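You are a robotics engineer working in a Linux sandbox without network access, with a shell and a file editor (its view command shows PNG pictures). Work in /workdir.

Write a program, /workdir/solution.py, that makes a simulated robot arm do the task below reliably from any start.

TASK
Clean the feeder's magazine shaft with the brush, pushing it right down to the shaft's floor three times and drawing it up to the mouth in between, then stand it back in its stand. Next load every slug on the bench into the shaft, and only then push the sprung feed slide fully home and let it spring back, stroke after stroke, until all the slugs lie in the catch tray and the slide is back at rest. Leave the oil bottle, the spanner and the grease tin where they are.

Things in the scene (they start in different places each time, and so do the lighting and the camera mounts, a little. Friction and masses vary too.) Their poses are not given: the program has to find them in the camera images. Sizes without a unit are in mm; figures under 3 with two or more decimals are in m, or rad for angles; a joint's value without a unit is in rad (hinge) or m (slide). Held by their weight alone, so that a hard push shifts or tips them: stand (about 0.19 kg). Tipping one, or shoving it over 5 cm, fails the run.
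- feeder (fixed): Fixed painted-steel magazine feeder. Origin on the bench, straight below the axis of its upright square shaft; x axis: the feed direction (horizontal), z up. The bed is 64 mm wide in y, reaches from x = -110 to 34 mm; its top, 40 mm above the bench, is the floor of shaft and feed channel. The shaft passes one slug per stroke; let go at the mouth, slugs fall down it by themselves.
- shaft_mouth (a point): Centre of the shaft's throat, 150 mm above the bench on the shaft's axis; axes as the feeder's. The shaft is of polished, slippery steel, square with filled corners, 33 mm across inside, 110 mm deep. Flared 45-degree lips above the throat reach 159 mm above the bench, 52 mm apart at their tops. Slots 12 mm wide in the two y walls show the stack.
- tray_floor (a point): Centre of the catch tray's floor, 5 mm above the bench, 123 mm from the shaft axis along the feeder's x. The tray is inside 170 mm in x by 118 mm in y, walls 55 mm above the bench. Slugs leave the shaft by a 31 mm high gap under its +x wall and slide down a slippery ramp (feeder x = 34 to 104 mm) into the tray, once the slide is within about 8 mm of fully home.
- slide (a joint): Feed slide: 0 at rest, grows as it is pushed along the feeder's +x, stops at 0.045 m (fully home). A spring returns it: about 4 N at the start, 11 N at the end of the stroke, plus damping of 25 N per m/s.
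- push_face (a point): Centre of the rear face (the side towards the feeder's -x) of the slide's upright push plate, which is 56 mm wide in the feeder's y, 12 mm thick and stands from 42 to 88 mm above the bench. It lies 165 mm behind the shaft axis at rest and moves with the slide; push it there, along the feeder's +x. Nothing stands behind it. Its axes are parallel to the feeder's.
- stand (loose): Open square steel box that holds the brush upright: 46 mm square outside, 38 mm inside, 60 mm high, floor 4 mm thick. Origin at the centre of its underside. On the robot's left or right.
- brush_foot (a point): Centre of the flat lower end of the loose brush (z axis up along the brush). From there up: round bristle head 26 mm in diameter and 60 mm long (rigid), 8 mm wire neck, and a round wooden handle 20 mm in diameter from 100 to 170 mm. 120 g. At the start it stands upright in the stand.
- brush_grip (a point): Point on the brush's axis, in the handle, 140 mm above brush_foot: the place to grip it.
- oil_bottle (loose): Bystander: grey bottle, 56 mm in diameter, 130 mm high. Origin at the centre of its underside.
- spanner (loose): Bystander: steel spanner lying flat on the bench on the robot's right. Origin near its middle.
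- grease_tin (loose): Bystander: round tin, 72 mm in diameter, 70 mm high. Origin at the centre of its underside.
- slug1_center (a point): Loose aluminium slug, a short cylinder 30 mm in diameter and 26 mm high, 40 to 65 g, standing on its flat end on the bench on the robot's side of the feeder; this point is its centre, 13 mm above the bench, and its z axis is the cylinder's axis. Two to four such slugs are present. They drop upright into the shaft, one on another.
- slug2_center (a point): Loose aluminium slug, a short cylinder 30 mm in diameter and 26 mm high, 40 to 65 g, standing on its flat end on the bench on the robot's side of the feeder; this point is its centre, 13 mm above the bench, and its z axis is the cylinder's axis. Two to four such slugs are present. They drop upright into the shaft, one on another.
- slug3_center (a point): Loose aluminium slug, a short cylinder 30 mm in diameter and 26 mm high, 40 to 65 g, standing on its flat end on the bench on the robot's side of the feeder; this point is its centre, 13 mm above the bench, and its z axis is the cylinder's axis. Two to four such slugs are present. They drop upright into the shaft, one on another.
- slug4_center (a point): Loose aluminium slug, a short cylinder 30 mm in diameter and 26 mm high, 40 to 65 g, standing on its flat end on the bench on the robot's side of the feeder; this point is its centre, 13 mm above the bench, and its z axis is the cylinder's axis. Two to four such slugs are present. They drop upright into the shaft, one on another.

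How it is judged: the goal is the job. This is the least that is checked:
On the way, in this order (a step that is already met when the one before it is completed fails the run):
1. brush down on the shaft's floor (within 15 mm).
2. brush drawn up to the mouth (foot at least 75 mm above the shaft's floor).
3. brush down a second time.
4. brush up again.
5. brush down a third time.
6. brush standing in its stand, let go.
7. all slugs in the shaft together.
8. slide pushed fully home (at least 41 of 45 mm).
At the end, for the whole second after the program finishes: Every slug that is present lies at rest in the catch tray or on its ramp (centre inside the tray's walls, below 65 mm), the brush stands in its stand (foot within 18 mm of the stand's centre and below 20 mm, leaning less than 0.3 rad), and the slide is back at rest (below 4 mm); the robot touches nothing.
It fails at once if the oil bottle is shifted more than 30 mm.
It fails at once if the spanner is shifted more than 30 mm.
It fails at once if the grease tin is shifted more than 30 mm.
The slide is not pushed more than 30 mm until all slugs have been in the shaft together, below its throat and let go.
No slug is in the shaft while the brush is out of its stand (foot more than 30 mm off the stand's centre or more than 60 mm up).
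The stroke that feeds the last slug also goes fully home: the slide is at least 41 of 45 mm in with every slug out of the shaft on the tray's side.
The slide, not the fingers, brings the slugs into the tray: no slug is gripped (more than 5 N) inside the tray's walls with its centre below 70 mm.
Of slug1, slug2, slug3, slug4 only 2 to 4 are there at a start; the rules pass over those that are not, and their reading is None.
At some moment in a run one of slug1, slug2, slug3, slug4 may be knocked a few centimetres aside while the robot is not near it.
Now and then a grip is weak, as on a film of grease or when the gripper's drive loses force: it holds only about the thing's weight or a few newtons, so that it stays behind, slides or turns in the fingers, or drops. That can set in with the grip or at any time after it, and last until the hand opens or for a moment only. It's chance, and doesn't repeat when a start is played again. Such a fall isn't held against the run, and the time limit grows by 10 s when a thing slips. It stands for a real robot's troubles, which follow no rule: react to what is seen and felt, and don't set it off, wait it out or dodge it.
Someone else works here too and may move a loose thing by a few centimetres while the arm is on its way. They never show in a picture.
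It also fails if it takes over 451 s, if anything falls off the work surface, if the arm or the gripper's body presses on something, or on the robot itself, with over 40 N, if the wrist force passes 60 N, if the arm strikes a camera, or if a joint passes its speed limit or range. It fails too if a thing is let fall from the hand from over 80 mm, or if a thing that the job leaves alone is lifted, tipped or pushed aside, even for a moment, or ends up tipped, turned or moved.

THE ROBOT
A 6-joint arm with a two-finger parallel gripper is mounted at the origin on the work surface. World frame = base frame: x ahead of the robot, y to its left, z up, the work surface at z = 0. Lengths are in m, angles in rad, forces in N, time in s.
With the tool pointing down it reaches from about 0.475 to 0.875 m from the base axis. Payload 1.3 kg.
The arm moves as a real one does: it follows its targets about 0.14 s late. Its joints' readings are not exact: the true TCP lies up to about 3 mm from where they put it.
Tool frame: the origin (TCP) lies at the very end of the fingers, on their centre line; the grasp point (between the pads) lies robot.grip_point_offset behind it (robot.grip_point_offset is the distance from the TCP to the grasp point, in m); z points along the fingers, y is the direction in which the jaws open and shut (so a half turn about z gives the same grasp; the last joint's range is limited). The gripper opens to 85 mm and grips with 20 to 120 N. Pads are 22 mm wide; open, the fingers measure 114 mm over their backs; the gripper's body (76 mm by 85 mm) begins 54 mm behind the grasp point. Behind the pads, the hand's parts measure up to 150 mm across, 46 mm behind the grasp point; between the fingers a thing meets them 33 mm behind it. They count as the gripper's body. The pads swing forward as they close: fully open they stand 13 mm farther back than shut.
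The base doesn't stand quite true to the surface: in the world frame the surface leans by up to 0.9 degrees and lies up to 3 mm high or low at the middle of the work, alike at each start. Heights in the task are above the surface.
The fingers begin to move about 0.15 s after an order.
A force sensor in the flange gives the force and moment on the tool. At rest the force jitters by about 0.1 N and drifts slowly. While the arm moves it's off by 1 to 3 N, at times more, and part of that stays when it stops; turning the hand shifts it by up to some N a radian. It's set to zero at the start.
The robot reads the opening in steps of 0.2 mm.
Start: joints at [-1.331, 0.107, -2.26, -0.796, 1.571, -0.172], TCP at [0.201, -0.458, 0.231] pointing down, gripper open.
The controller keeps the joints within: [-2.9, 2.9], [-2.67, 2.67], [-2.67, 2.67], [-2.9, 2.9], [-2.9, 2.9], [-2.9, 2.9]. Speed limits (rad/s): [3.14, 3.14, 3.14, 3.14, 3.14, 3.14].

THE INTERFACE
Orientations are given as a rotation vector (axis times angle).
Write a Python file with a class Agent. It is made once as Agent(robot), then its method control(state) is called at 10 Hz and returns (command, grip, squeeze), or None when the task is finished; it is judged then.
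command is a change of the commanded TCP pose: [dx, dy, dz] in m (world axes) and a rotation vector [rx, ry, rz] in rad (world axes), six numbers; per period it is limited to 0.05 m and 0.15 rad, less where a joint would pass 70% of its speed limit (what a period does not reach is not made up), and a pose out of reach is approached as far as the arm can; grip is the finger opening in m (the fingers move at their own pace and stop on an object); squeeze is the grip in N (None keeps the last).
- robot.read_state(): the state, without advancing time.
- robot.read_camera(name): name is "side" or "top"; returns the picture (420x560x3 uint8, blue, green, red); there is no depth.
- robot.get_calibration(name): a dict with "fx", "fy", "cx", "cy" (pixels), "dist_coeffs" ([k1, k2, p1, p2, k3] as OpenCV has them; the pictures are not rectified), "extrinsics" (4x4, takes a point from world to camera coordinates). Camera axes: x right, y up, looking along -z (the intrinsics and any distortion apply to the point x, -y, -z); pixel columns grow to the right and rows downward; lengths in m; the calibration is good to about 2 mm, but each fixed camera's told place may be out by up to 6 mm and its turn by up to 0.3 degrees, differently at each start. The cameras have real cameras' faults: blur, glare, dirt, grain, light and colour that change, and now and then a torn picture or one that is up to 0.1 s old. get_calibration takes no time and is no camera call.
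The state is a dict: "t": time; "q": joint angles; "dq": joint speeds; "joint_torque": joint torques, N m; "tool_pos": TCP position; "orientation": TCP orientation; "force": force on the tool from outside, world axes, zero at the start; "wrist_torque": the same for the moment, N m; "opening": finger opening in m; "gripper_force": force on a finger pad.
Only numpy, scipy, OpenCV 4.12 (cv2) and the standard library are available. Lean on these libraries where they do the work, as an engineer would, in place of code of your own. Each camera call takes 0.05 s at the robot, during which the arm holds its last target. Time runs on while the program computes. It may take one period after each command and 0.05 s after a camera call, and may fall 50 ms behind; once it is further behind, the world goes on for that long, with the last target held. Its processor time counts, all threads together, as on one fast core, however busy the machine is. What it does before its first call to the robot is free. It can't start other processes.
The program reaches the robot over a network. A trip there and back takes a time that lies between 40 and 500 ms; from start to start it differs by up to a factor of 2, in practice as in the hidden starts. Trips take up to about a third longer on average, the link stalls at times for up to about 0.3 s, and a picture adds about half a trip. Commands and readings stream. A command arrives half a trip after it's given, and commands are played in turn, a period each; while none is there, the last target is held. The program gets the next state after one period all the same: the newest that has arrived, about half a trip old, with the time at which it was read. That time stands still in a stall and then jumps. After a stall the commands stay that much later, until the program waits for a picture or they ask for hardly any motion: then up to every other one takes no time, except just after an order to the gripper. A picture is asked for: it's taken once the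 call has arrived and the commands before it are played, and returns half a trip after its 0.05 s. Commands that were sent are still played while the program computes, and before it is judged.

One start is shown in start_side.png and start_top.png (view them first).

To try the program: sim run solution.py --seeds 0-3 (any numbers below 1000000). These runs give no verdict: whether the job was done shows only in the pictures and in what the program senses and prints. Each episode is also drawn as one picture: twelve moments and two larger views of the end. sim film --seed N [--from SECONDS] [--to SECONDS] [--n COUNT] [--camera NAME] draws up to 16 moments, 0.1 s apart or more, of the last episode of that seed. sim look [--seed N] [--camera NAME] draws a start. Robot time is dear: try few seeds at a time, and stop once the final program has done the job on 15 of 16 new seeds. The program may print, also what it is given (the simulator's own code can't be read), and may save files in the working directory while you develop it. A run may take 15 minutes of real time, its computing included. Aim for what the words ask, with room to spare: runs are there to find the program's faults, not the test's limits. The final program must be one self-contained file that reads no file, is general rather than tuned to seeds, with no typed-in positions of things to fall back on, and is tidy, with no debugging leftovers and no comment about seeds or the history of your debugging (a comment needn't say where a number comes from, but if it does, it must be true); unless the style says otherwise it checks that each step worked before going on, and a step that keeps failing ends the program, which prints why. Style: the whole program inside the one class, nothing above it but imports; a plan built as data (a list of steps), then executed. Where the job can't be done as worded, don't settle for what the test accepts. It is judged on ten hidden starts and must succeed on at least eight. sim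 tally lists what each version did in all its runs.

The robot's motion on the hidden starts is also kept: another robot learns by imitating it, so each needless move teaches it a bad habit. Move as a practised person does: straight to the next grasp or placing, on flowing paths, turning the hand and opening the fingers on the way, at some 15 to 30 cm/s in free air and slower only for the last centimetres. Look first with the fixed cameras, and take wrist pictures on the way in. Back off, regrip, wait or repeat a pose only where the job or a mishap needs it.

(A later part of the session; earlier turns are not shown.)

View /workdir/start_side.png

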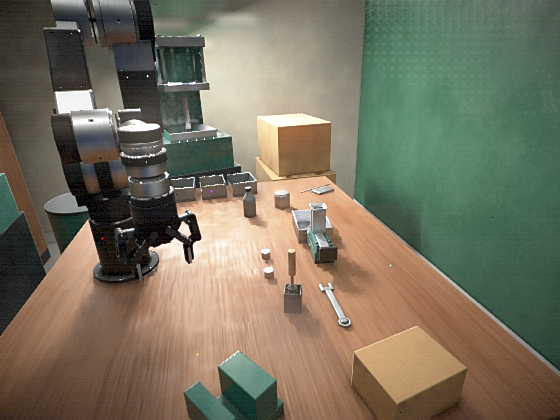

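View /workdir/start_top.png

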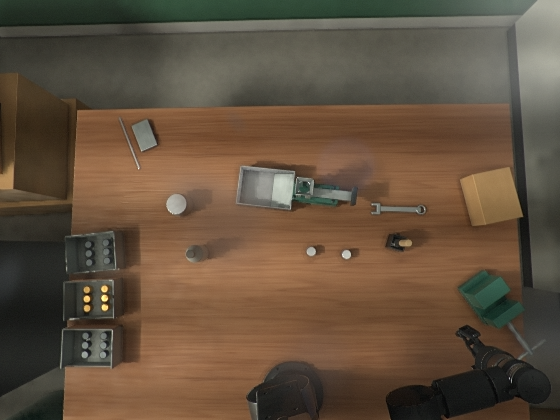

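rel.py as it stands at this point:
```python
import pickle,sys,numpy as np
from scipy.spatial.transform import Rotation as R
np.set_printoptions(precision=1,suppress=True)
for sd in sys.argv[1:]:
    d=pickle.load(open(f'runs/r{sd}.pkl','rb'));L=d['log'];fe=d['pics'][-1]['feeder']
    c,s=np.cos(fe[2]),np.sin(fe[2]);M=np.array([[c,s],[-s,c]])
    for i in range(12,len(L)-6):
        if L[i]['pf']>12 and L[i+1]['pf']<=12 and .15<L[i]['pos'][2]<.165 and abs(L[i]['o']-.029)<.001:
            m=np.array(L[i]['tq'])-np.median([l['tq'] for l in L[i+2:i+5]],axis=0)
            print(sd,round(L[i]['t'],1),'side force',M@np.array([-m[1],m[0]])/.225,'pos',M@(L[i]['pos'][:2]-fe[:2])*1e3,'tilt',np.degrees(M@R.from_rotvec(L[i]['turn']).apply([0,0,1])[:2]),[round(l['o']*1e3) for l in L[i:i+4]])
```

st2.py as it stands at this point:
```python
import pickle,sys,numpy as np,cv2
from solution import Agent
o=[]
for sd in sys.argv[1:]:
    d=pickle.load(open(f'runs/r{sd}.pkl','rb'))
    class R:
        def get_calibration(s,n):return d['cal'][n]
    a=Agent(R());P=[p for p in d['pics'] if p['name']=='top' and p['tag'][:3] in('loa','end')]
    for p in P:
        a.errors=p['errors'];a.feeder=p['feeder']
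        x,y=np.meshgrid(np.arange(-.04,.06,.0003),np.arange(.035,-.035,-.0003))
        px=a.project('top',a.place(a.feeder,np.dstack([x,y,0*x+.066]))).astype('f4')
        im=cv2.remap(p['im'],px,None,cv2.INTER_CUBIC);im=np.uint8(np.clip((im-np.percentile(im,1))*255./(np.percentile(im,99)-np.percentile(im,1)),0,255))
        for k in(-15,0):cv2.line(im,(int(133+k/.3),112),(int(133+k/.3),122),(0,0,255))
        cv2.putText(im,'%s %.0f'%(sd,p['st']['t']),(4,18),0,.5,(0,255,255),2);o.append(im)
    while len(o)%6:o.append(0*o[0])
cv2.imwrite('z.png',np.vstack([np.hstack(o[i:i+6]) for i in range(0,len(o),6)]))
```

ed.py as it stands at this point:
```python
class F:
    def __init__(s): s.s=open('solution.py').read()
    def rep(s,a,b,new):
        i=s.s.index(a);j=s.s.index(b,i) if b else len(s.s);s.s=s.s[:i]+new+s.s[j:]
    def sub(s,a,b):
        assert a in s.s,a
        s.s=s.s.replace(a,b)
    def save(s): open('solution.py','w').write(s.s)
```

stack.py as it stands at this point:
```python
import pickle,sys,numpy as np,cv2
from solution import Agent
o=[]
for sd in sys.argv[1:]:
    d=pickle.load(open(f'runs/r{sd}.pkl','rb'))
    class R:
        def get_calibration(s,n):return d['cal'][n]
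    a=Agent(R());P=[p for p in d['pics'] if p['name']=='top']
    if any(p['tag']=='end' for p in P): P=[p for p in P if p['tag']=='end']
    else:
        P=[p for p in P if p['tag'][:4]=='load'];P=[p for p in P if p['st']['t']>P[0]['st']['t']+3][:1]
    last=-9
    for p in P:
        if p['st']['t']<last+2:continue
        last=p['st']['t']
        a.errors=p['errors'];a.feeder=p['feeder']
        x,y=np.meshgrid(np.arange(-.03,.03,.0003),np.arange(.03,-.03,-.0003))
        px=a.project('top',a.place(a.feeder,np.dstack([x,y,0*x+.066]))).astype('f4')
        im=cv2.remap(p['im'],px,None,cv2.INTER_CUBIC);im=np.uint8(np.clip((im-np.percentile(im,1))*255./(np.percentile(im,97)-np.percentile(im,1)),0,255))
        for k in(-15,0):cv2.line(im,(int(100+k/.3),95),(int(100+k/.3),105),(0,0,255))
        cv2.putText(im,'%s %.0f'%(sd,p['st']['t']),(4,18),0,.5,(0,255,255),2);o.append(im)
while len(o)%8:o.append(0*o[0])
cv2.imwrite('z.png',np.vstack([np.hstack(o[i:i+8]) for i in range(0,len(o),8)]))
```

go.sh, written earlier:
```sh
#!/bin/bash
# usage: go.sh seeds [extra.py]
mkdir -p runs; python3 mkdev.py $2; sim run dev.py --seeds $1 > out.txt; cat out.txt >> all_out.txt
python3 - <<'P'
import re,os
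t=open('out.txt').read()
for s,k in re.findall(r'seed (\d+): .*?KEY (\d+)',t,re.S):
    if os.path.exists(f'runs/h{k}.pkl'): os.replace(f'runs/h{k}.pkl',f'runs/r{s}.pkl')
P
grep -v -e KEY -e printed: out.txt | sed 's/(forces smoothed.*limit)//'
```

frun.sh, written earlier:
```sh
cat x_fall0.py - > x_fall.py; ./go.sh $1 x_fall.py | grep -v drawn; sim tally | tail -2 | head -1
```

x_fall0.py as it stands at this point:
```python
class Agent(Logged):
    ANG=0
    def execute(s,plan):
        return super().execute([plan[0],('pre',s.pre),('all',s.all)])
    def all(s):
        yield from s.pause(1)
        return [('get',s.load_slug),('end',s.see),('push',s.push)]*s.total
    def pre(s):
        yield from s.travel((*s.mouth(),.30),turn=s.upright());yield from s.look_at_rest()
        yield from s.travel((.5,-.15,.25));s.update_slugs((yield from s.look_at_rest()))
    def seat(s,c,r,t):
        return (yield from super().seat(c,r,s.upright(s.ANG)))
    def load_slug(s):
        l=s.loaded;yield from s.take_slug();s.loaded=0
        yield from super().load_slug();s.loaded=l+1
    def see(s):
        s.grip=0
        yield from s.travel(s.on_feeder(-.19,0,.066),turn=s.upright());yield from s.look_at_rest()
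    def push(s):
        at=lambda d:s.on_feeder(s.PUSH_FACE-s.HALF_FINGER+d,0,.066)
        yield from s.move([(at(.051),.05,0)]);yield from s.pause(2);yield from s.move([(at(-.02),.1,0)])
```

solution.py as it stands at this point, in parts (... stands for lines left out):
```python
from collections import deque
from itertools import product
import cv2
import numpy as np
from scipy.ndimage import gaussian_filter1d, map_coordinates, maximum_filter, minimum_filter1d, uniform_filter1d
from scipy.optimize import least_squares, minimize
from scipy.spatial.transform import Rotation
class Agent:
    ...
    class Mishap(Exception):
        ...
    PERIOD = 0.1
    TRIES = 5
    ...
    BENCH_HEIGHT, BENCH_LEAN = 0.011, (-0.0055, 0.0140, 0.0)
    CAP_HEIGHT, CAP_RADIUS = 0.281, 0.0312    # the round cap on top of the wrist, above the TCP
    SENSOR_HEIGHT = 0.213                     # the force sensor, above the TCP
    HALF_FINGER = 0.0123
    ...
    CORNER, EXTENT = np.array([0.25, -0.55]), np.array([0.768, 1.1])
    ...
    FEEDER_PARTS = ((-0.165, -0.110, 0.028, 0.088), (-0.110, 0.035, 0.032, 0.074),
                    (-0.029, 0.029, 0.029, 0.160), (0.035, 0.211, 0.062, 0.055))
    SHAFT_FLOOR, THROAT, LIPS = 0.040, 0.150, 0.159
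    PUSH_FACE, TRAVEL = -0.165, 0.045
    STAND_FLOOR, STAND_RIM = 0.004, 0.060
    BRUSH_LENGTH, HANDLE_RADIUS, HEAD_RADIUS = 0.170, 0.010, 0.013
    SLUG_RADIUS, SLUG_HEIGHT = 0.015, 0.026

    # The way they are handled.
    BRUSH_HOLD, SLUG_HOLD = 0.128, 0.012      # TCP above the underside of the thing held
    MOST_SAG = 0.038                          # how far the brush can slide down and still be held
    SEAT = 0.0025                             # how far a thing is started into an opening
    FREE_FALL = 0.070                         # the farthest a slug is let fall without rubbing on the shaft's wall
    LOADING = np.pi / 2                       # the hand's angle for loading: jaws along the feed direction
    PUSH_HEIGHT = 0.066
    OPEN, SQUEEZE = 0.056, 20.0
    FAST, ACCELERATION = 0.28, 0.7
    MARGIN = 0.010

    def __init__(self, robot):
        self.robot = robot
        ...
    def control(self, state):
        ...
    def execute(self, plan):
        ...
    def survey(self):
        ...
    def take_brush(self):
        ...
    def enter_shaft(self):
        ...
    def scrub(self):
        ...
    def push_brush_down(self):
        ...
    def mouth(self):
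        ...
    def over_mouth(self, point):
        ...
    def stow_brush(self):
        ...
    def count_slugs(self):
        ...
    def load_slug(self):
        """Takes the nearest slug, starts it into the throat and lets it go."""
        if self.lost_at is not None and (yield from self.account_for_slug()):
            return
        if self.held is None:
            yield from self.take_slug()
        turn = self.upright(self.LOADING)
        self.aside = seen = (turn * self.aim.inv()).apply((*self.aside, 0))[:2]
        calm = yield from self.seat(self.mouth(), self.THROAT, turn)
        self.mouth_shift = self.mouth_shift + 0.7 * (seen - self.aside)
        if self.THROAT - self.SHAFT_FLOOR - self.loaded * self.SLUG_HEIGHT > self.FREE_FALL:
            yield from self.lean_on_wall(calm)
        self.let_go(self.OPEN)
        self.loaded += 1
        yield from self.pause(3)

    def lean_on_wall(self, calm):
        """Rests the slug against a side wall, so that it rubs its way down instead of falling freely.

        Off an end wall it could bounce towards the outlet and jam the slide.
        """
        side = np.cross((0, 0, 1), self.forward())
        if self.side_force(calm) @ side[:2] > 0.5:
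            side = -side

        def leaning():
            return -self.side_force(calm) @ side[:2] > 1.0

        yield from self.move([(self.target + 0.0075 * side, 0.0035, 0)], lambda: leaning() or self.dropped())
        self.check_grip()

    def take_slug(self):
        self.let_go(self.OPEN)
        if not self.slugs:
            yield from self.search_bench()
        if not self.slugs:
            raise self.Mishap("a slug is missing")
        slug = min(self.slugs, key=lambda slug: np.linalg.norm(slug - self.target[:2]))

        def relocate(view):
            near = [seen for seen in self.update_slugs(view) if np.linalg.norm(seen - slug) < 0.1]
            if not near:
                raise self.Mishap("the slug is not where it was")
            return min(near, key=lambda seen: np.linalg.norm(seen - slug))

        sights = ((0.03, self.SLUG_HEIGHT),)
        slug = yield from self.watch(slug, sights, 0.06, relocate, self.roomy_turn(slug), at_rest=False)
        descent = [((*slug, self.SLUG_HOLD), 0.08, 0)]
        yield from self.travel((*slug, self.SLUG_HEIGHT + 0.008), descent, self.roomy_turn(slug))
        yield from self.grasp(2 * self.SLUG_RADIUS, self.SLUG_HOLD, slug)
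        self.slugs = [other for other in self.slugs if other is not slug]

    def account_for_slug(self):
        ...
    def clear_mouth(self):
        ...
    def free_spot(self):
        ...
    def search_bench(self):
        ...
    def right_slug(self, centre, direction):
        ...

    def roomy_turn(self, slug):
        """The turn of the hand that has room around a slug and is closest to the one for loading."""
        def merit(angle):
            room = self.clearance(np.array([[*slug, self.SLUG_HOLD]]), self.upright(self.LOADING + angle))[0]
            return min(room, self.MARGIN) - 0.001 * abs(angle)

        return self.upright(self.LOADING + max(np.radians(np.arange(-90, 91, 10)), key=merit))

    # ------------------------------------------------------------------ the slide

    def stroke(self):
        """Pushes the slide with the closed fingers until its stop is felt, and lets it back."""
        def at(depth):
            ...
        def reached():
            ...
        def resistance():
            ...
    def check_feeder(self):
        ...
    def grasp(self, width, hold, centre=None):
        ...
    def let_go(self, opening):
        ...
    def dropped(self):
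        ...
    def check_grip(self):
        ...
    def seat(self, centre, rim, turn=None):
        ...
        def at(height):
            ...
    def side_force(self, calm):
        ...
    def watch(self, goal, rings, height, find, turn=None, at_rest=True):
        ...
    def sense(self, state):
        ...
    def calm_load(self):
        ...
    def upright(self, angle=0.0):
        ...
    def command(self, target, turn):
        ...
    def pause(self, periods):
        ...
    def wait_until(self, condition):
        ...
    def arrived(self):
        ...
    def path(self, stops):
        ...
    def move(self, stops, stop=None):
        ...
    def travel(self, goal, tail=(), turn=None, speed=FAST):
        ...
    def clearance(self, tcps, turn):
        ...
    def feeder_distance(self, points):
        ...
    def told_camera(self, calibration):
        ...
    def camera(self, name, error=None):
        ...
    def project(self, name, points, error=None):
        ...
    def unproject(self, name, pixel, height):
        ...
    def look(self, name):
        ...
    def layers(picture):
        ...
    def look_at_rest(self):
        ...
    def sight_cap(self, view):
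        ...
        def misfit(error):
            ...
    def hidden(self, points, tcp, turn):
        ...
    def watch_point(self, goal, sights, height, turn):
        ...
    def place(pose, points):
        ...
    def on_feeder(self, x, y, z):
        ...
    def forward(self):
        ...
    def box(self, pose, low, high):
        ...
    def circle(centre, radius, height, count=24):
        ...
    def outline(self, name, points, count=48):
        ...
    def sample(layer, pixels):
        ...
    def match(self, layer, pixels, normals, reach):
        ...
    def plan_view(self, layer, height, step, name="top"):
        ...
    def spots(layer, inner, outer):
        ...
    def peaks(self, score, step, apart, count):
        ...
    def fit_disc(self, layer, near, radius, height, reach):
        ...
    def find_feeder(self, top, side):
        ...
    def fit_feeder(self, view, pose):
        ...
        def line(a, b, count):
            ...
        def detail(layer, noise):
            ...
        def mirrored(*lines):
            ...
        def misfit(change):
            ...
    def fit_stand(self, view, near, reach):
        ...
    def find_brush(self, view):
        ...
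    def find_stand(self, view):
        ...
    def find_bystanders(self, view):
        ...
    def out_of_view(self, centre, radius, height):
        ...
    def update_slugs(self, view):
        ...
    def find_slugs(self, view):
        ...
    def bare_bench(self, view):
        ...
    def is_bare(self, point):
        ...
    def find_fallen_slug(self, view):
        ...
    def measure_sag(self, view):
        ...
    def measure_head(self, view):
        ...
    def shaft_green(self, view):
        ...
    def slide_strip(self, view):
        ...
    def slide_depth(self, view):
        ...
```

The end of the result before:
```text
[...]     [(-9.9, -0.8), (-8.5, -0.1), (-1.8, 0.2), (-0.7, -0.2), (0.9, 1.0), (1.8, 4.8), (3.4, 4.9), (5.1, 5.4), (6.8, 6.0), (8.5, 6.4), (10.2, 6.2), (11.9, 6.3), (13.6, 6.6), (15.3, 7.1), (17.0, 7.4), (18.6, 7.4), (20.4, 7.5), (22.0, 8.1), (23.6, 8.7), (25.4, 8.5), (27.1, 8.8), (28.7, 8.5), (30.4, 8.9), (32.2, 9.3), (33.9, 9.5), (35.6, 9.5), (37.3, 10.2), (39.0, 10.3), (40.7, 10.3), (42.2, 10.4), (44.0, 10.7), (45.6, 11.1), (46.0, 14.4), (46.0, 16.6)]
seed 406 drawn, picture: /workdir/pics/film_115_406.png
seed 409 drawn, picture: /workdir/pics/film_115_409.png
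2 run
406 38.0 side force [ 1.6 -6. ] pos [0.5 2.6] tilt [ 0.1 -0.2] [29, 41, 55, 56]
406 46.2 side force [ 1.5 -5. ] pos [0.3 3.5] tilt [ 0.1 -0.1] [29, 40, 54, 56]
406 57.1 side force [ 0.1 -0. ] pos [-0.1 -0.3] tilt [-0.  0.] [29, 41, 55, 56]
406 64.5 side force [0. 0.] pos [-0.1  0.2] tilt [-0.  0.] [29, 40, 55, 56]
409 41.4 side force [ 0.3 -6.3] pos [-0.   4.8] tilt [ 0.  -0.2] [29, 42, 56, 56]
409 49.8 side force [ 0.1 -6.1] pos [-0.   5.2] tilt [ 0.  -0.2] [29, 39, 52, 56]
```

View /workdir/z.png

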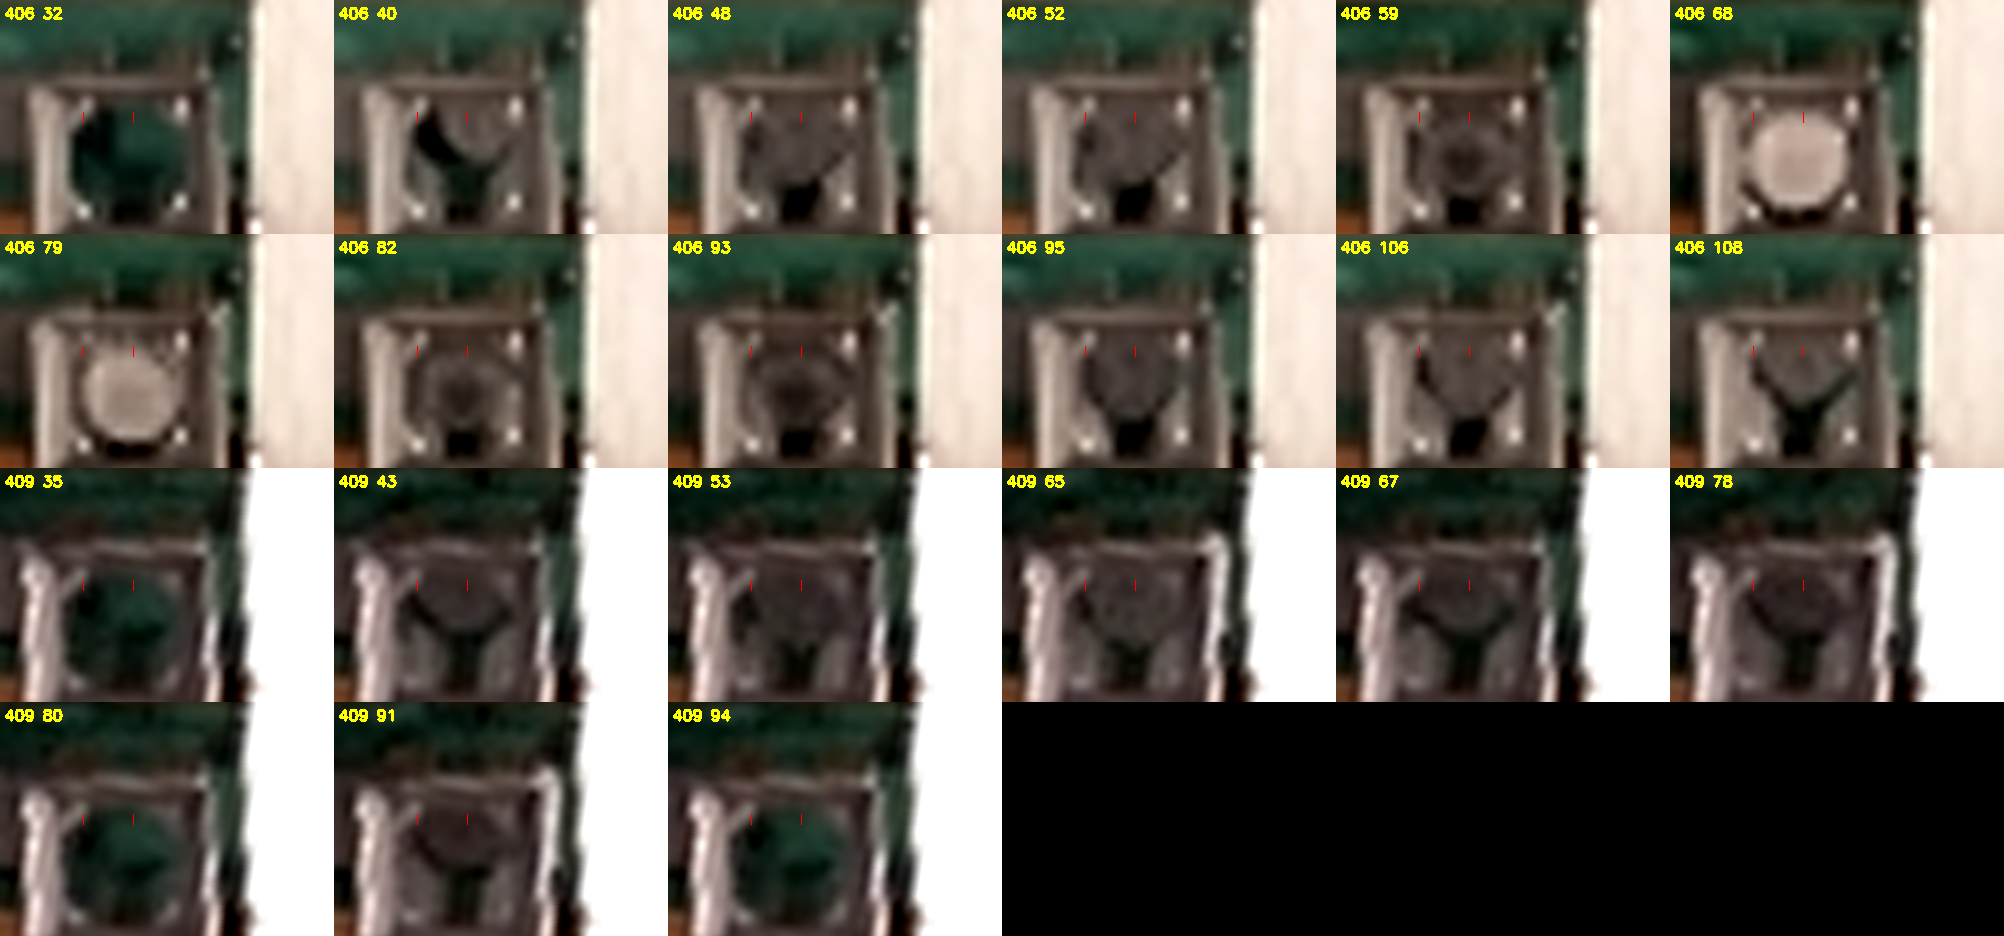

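```bash
cd /workdir && cat > x_j2.py <<'E'
class Agent(Logged):
    def control(s,st):
        c=super().control(st)
        if s.tag[:4]=='push' and s.position[2]<.12 and getattr(s,'k',0)<28:
            s.k=getattr(s,'k',0)+1;fr=lambda p:(s.place((0,0,-s.feeder[2]),p-(*s.feeder[:2],0))*1e3).round(1)
            print('%.2f'%s.time,fr(s.target),fr(s.position),s.place((0,0,-s.feeder[2]),s.load[:3]).round(1),round(s.opening*1e3),np.degrees((s.turn*s.upright().inv()).magnitude()).round())
        return c
E
./go.sh 409 x_j2.py; python3 - <<'E'
import cv2,glob,numpy as np
o=[]
for sd in(406,409):
    f=cv2.imread(sorted(glob.glob(f'pics/film_*_{sd}.png'))[0]);print(sorted(glob.glob(f'pics/film_*_{sd}.png')))
    o.append(np.hstack([cv2.resize(im,(800,600),interpolation=cv2.INTER_CUBIC) for im in(f[675:,:600][150:255,250:390],f[675:,600:][190:295,260:400])]))
cv2.imwrite('z.png',np.vstack(o))
E
```

View /workdir/z.png

```text
seed 409: stopped at 53.10 s: the force at the wrist passed 60 N (53.1 s, 0.83 s of it while the program computed)
  peaks : {'wrist_N': 61.46, 'joint_speed': 0.52}
    51.56 [-189.3   -0.    67.4] [-170.     1.5  114.2] [-0.2  0.5  0.3] 0 1.0
    51.66 [-189.3   -0.    66. ] [-180.     0.7  107.5] [-1.2  0.4  0.7] 0 0.0
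    51.75 [-189.3   -0.    66. ] [-185.6    0.3   99.5] [-0.5 -0.6  1.4] 0 0.0
    51.85 [-186.5   -0.    66. ] [-187.9    0.4   88.4] [-0.3 -0.7  0.5] 0 0.0
    51.96 [-182.6   -0.    66. ] [-188.     0.8   77.4] [0.9 0.4 0.6] 0 0.0
    52.05 [-178.6    0.    66. ] [-188.1    0.6   71.3] [0.1 0.3 0.5] 0 0.0
    52.15 [-174.5    0.    66. ] [-188.4    0.3   67.6] [0.3 0.2 0.6] 0 0.0
    52.25 [-167.9   -0.    66. ] [-1.888e+02  1.000e-01  6.620e+01] [0.4 0.9 0.9] 0 0.0
    52.36 [-161.    0.   66.] [-189.1   -0.2   66.5] [0.4 0.5 1. ] 0 0.0
    52.46 [-154.1   -0.    66. ] [-187.8   -0.3   66.4] [0.2 0.6 0.7] 0 0.0
    52.55 [-147.2   -0.    66. ] [-183.5    0.4   65.1] [ 0.3  0.6 -0.4] 0 0.0
    52.66 [-140.2    0.    66. ] [-178.8    0.2   65.4] [0.  0.5 0.6] 0 0.0
    52.75 [-133.3    0.    66. ] [-175.3    0.3   65.9] [-7.  -1.9 -2.2] 0 0.0
    52.84 [-129.    0.   66.] [-171.6    0.6   66.2] [-8.8 -4.6 -5.4] 0 0.0
seed 409 drawn, picture: /workdir/pics/film_116_409.png
1 run
['pics/film_113_406.png', 'pics/film_115_406.png']
['pics/film_113_409.png', 'pics/film_115_409.png', 'pics/film_116_409.png']
```

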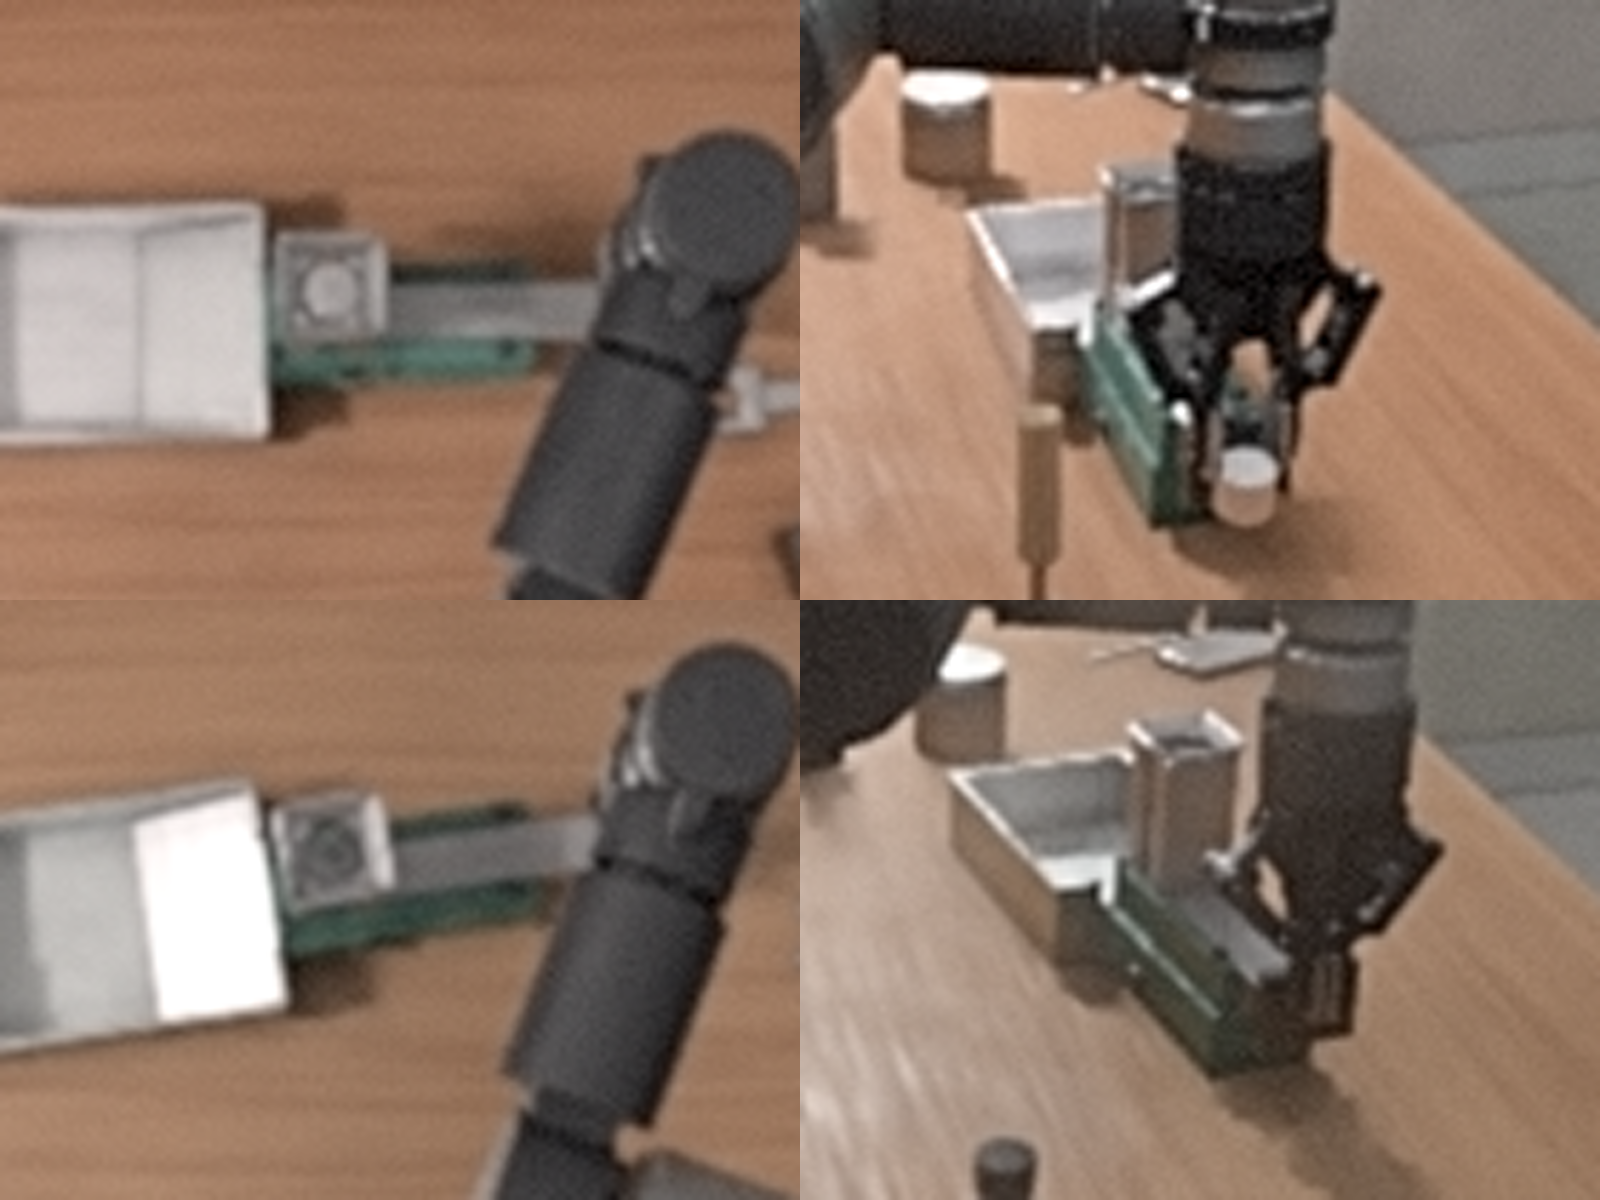

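```bash
cd /workdir && python3 rel.py 409; sim film --seed 409 --from 49.6 --to 53.1 --n 16 --camera top; python3 - <<'E'
import cv2,glob,numpy as np
f=cv2.imread('pics/film_113_406.png');cv2.imwrite('z2.png',cv2.resize(f[450:675],None,fx=1.6,fy=1.6,interpolation=cv2.INTER_CUBIC))
E
cat > x_j3.py <<'E'
class Agent(Logged):
    def stroke(s):
        at=lambda d:s.on_feeder(s.PUSH_FACE-s.HALF_FINGER+d,0,.066)
        s.grip=0;s.tag='end'
        yield from s.travel(at(-.012),turn=s.upright())
        c=s.calm_load();r=lambda:(c-s.load)[:3]@s.forward();dep=lambda:(s.position-at(0))@s.forward()
        for k in range(2):
            P=[]
            def st():P.append((round(float(dep()*1e3),1),round(float(r()),1)));return r()>13 and dep()<.04
            j=yield from s.move([(at(-.002),.05,0),(at(.052),.012,0)],st)
            for i in range(8):st();yield from s.pause(1)
            print(P[::2]);s.look('top')
            yield from s.move([(at(-.01),.05,0)]);yield from s.look_at_rest()
        raise SystemError
E
./go.sh 409 x_j3.py;python3 rel.py 409; python3 st2.py 409
```

View /workdir/z.png

```text
409 41.1 side force [ 0.4 -6.2] pos [0.4 3.1] tilt [ 0.  -0.2] [29, 40, 55, 56]
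409 49.6 side force [ 0.2 -5.9] pos [0.3 3.5] tilt [-0.  -0.2] [29, 37, 52, 56]
picture: /workdir/pics/part_5_409.png
seed 409: ran (74.46 s, 0.94 s of it while the program computed)
  peaks : {'wrist_N': 22.29, 'joint_speed': 0.52}
    37.3 s, load a slug: it has slipped out of the fingers.
    [(-8.6, 0.9), (-10.7, -0.1), (-11.1, 0.0), (-10.5, 0.7), (-1.1, 0.6), (1.3, 0.7), (2.5, 5.8), (4.6, 5.7), (7.0, 6.5), (9.4, 7.4), (11.6, 7.1), (13.9, 7.6), (16.1, 7.8), (18.4, 8.3), (20.6, 8.7), (23.0, 8.8), (25.3, 9.3), (27.5, 9.6), (29.8, 9.7), (32.1, 10.2), (34.3, 9.9), (36.6, 9.8), (38.7, 11.1), (41.1, 11.2), (43.1, 11.2), (45.4, 11.7), (46.9, 13.5), (46.9, 15.1)]
    [(-9.9, -0.4), (-10.1, -0.3), (-10.2, -0.2), (-8.1, 1.3), (-0.2, 0.8), (1.5, 3.8), (2.9, 5.6), (5.2, 6.4), (7.4, 6.8), (9.6, 7.1), (11.9, 7.6), (14.0, 7.9), (16.3, 8.0), (18.6, 7.5), (20.8, 8.5), (23.0, 8.6), (25.2, 9.0), (27.5, 8.9), (29.8, 9.6), (32.0, 9.8), (34.2, 10.5), (36.5, 10.4), (38.5, 10.7), (41.1, 11.0), (43.1, 11.5), (45.2, 12.2), (46.5, 14.8), (46.6, 16.2)]
seed 409 drawn, picture: /workdir/pics/film_117_409.png
1 run
409 45.1 side force [ 0.4 -5.7] pos [0.  3.6] tilt [ 0.  -0.2] [29, 29, 45, 56]
409 53.7 side force [ 0.1 -6.1] pos [-0.   4.6] tilt [-0.  -0.2] [29, 39, 53, 56]
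```

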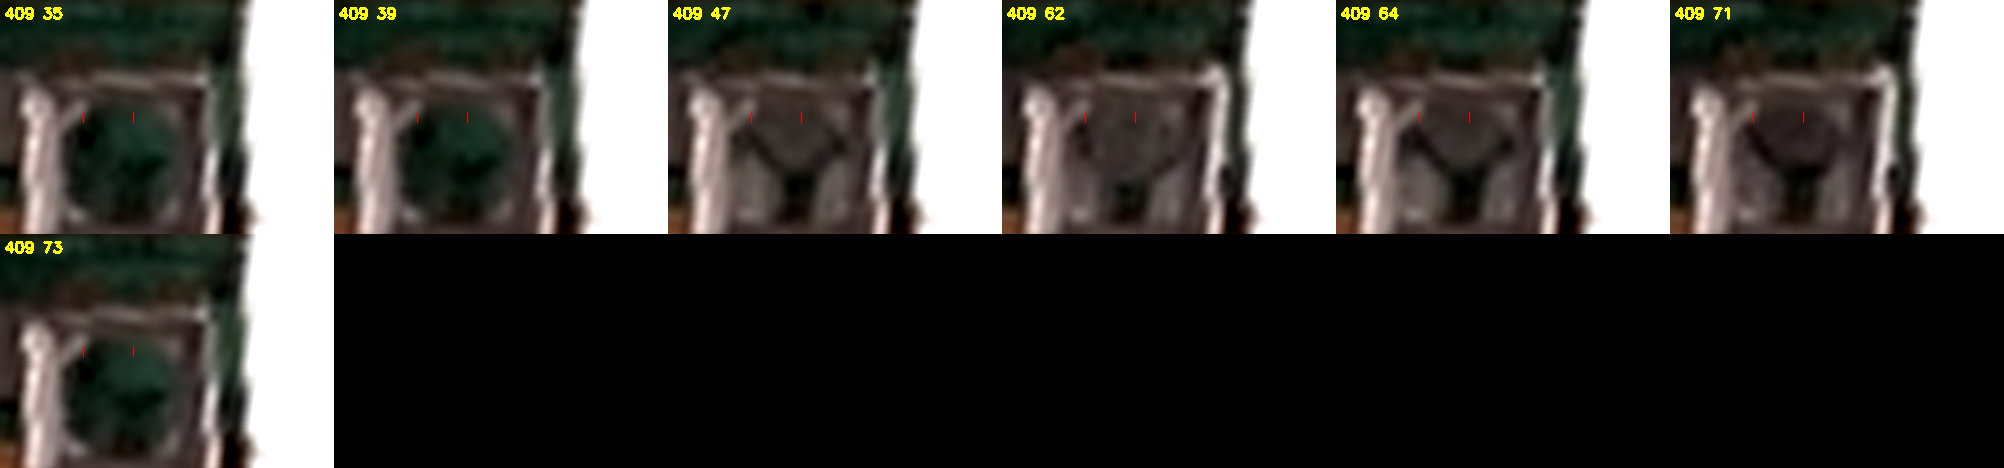

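```bash
cd /workdir && python3 - <<'E'
import cv2,numpy as np
f=cv2.imread('pics/part_5_409.png');print(f.shape);h,w=f.shape[0]//4,f.shape[1]//4
o=[cv2.resize(f[r*h:(r+1)*h,c*w:(c+1)*w][int(h*.36):int(h*.52),int(w*.42):int(w*.66)],(480,240),interpolation=cv2.INTER_CUBIC) for r in range(4) for c in range(4)]
cv2.imwrite('z.png',np.vstack([np.hstack(o[i:i+4]) for i in range(0,16,4)]))
E
```

View /workdir/z.png

View /workdir/z2.png

```text
(900, 1200, 3)
```

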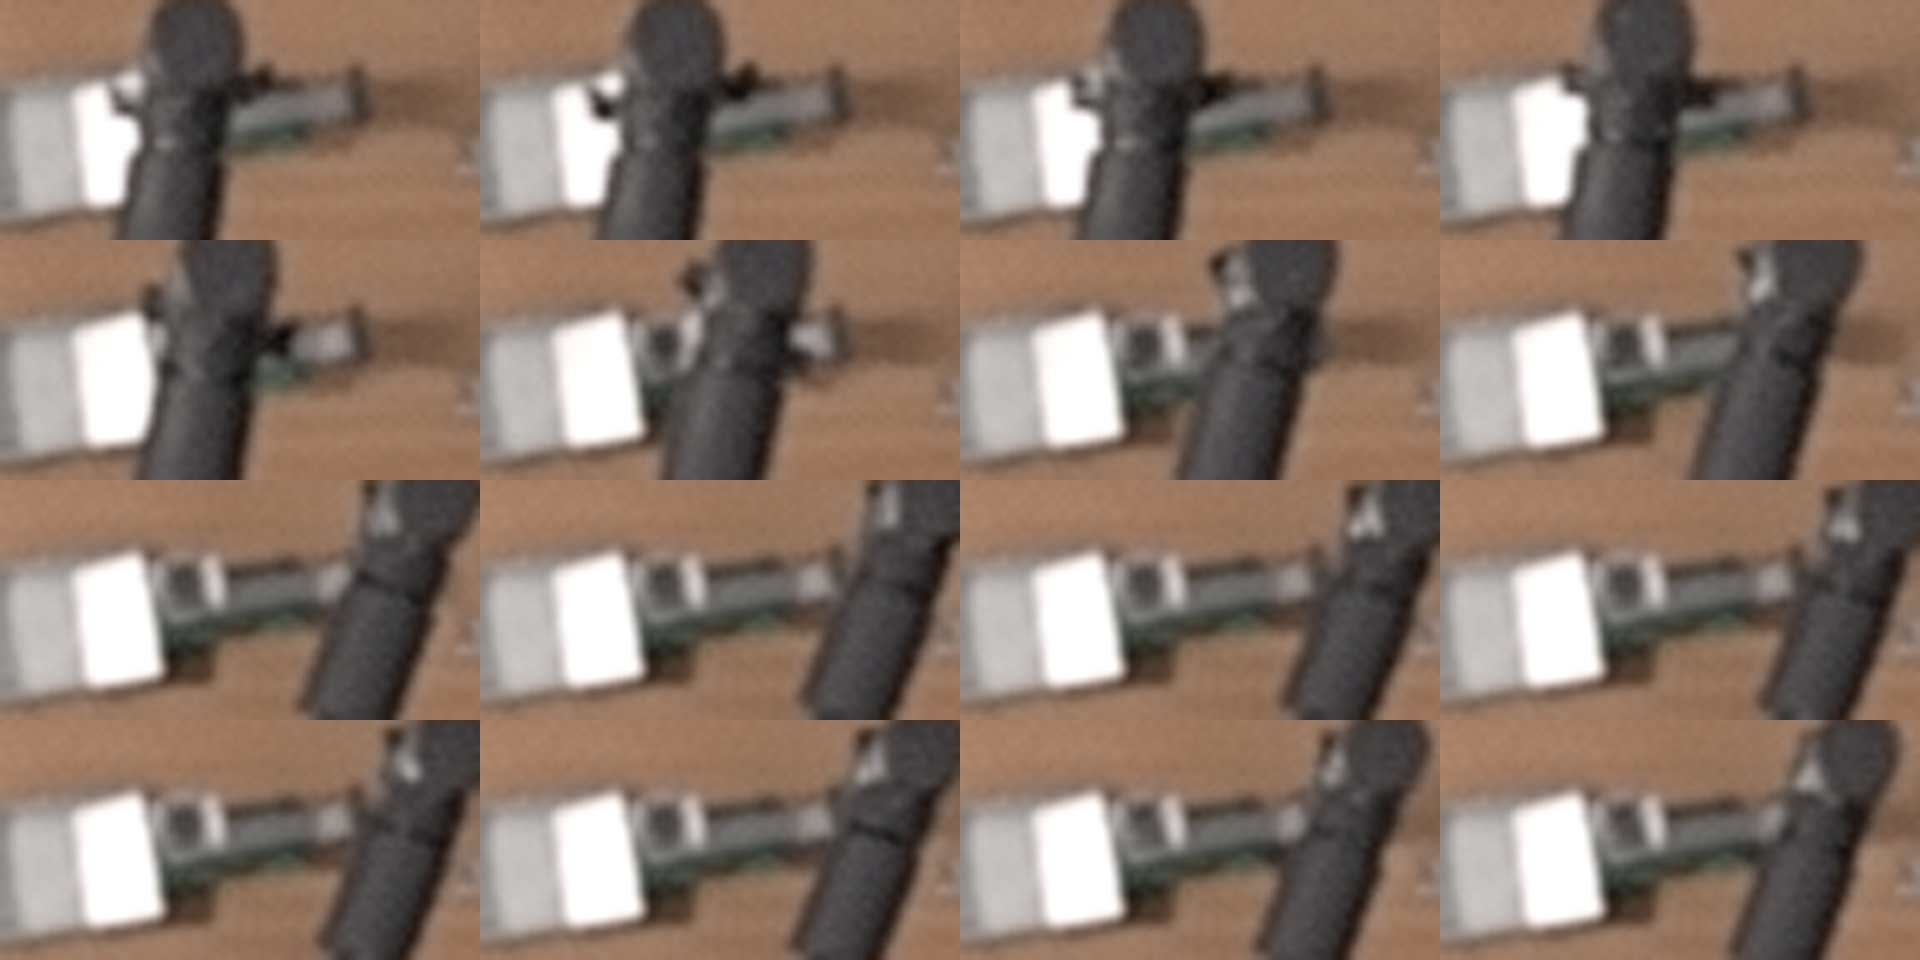

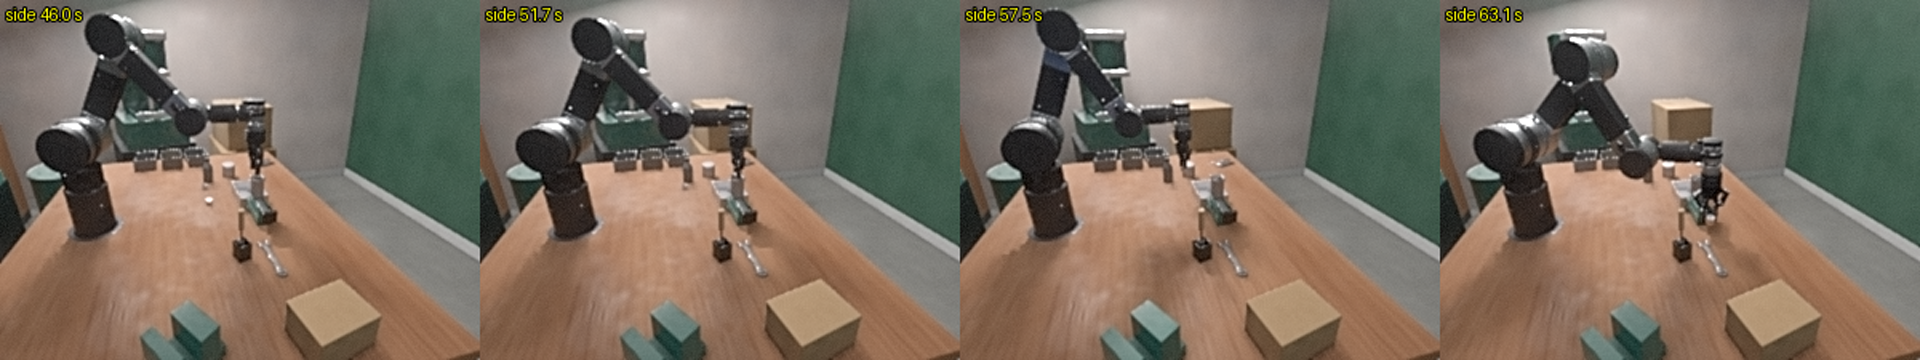

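```bash
cd /workdir && cp solution.py v3.py && cat > e.py <<'E'
from ed import F
f=F()
f.rep("    def lean_on_wall","    def take_slug",'''    def lean_on_wall(self, calm):
        """Rests the slug against the rear wall, so that it rubs its way down instead of falling freely.

        The other walls have slots to catch in, or the outlet to bounce into.
        """
        def leaning():
            return self.side_force(calm) @ self.forward()[:2] > 1.0

        yield from self.move([(self.target - 0.008 * self.forward(), 0.0035, 0)], lambda: leaning() or self.dropped())
        self.check_grip()

''')
f.sub("    LOADING = np.pi / 2                       # the hand's angle for loading: jaws along the feed direction\n","")
f.sub('''        turn = self.upright(self.LOADING)
        self.aside = seen = (turn * self.aim.inv()).apply((*self.aside, 0))[:2]
        calm = yield from self.seat(self.mouth(), self.THROAT, turn)
''','''        self.aside = seen = (self.upright() * self.aim.inv()).apply((*self.aside, 0))[:2]
        calm = yield from self.seat(self.mouth(), self.THROAT, self.upright())
''')
f.sub("self.LOADING + ","")
f.sub("is closest to the one for loading.","is closest to the usual one.")
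f.save()
E
python3 e.py; sed -i 's/yield from s.take_slug();s.loaded=0/yield from (s.pause(0) if s.lost_at is not None else s.take_slug());s.loaded=0 if s.lost_at is None else l/' x_fall0.py; bash frun.sh 406,409,400,410 </dev/null; python3 stack.py 406 409 400 410; python3 rel.py 406 409 400 410
```

View /workdir/z.png

```text
seed 406: ran (61.87 s, 0.74 s of it while the program computed)
  peaks : {'wrist_N': 15.09, 'joint_speed': 0.42}; upsets: ['slug4 knocked at 22.4 s']
    Done after 60.2 s: shaft brushed, 4 slugs fed into the tray.
seed 409: stopped at 31.58 s: the force at the wrist passed 60 N (31.58 s, 0.66 s of it while the program computed)
  peaks : {'wrist_N': 61.08, 'joint_speed': 0.37}
seed 400: ran (61.48 s, 0.78 s of it while the program computed)
  peaks : {'wrist_N': 18.86, 'joint_speed': 0.35}; upsets: ['slug2 knocked at 54.2 s']
    Done after 59.9 s: shaft brushed, 4 slugs fed into the tray.
seed 410: stopped at 48.82 s: the force at the wrist passed 60 N (48.82 s, 0.78 s of it while the program computed)
  peaks : {'wrist_N': 60.58, 'joint_speed': 0.35}
    25.5 s, get: it has slipped out of the fingers.
4 run
version 38, dev.py: 4 runs, on seeds 400,406,409-410; peak wrist force 61 N, highest fall 85 mm, largest shift of a thing to be left alone 0 mm
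406 14.9 side force [ 5.4 -1.4] pos [-2.2  0.1] tilt [ 0.2 -0.1] [29, 37, 52, 56]
406 27.6 side force [ 5.9 -1.5] pos [-1.1  0.1] tilt [ 0.2 -0. ] [29, 41, 53, 56]
406 40.9 side force [ 5.5 -1.3] pos [-1.2  0.1] tilt [ 0.2 -0. ] [29, 40, 55, 56]
406 55.5 side force [ 5.3 -1.7] pos [-2.5  0.1] tilt [ 0.2 -0. ] [29, 40, 55, 56]
409 15.2 side force [ 5.7 -0.5] pos [-2.3  0. ] tilt [ 0.2 -0.1] [29, 37, 53, 56]
409 28.1 side force [5.4 0.4] pos [-1.7 -0.1] tilt [ 0.2 -0. ] [29, 39, 53, 56]
400 15.5 side force [4.9 0.2] pos [-3.6 -0. ] tilt [0.2 0. ] [29, 31, 46, 56]
400 28.4 side force [4.2 0.1] pos [-3.4  0.2] tilt [0.2 0. ] [29, 31, 45, 56]
400 41.4 side force [4.4 0.2] pos [-2.8  0.3] tilt [0.2 0. ] [29, 31, 46, 56]
400 55.1 side force [5.1 0.3] pos [-3.3  0.3] tilt [0.2 0.1] [29, 31, 45, 56]
410 16.2 side force [6.4 0.1] pos [-1.7 -0.1] tilt [ 0.3 -0. ] [29, 36, 50, 56]
410 32.0 side force [ 0.9 -0.2] pos [0. 0.] tilt [0.1 0. ] [29, 33, 46, 56]
410 45.2 side force [5.5 0.2] pos [-0.8 -0.2] tilt [0.2 0. ] [29, 31, 46, 56]
```

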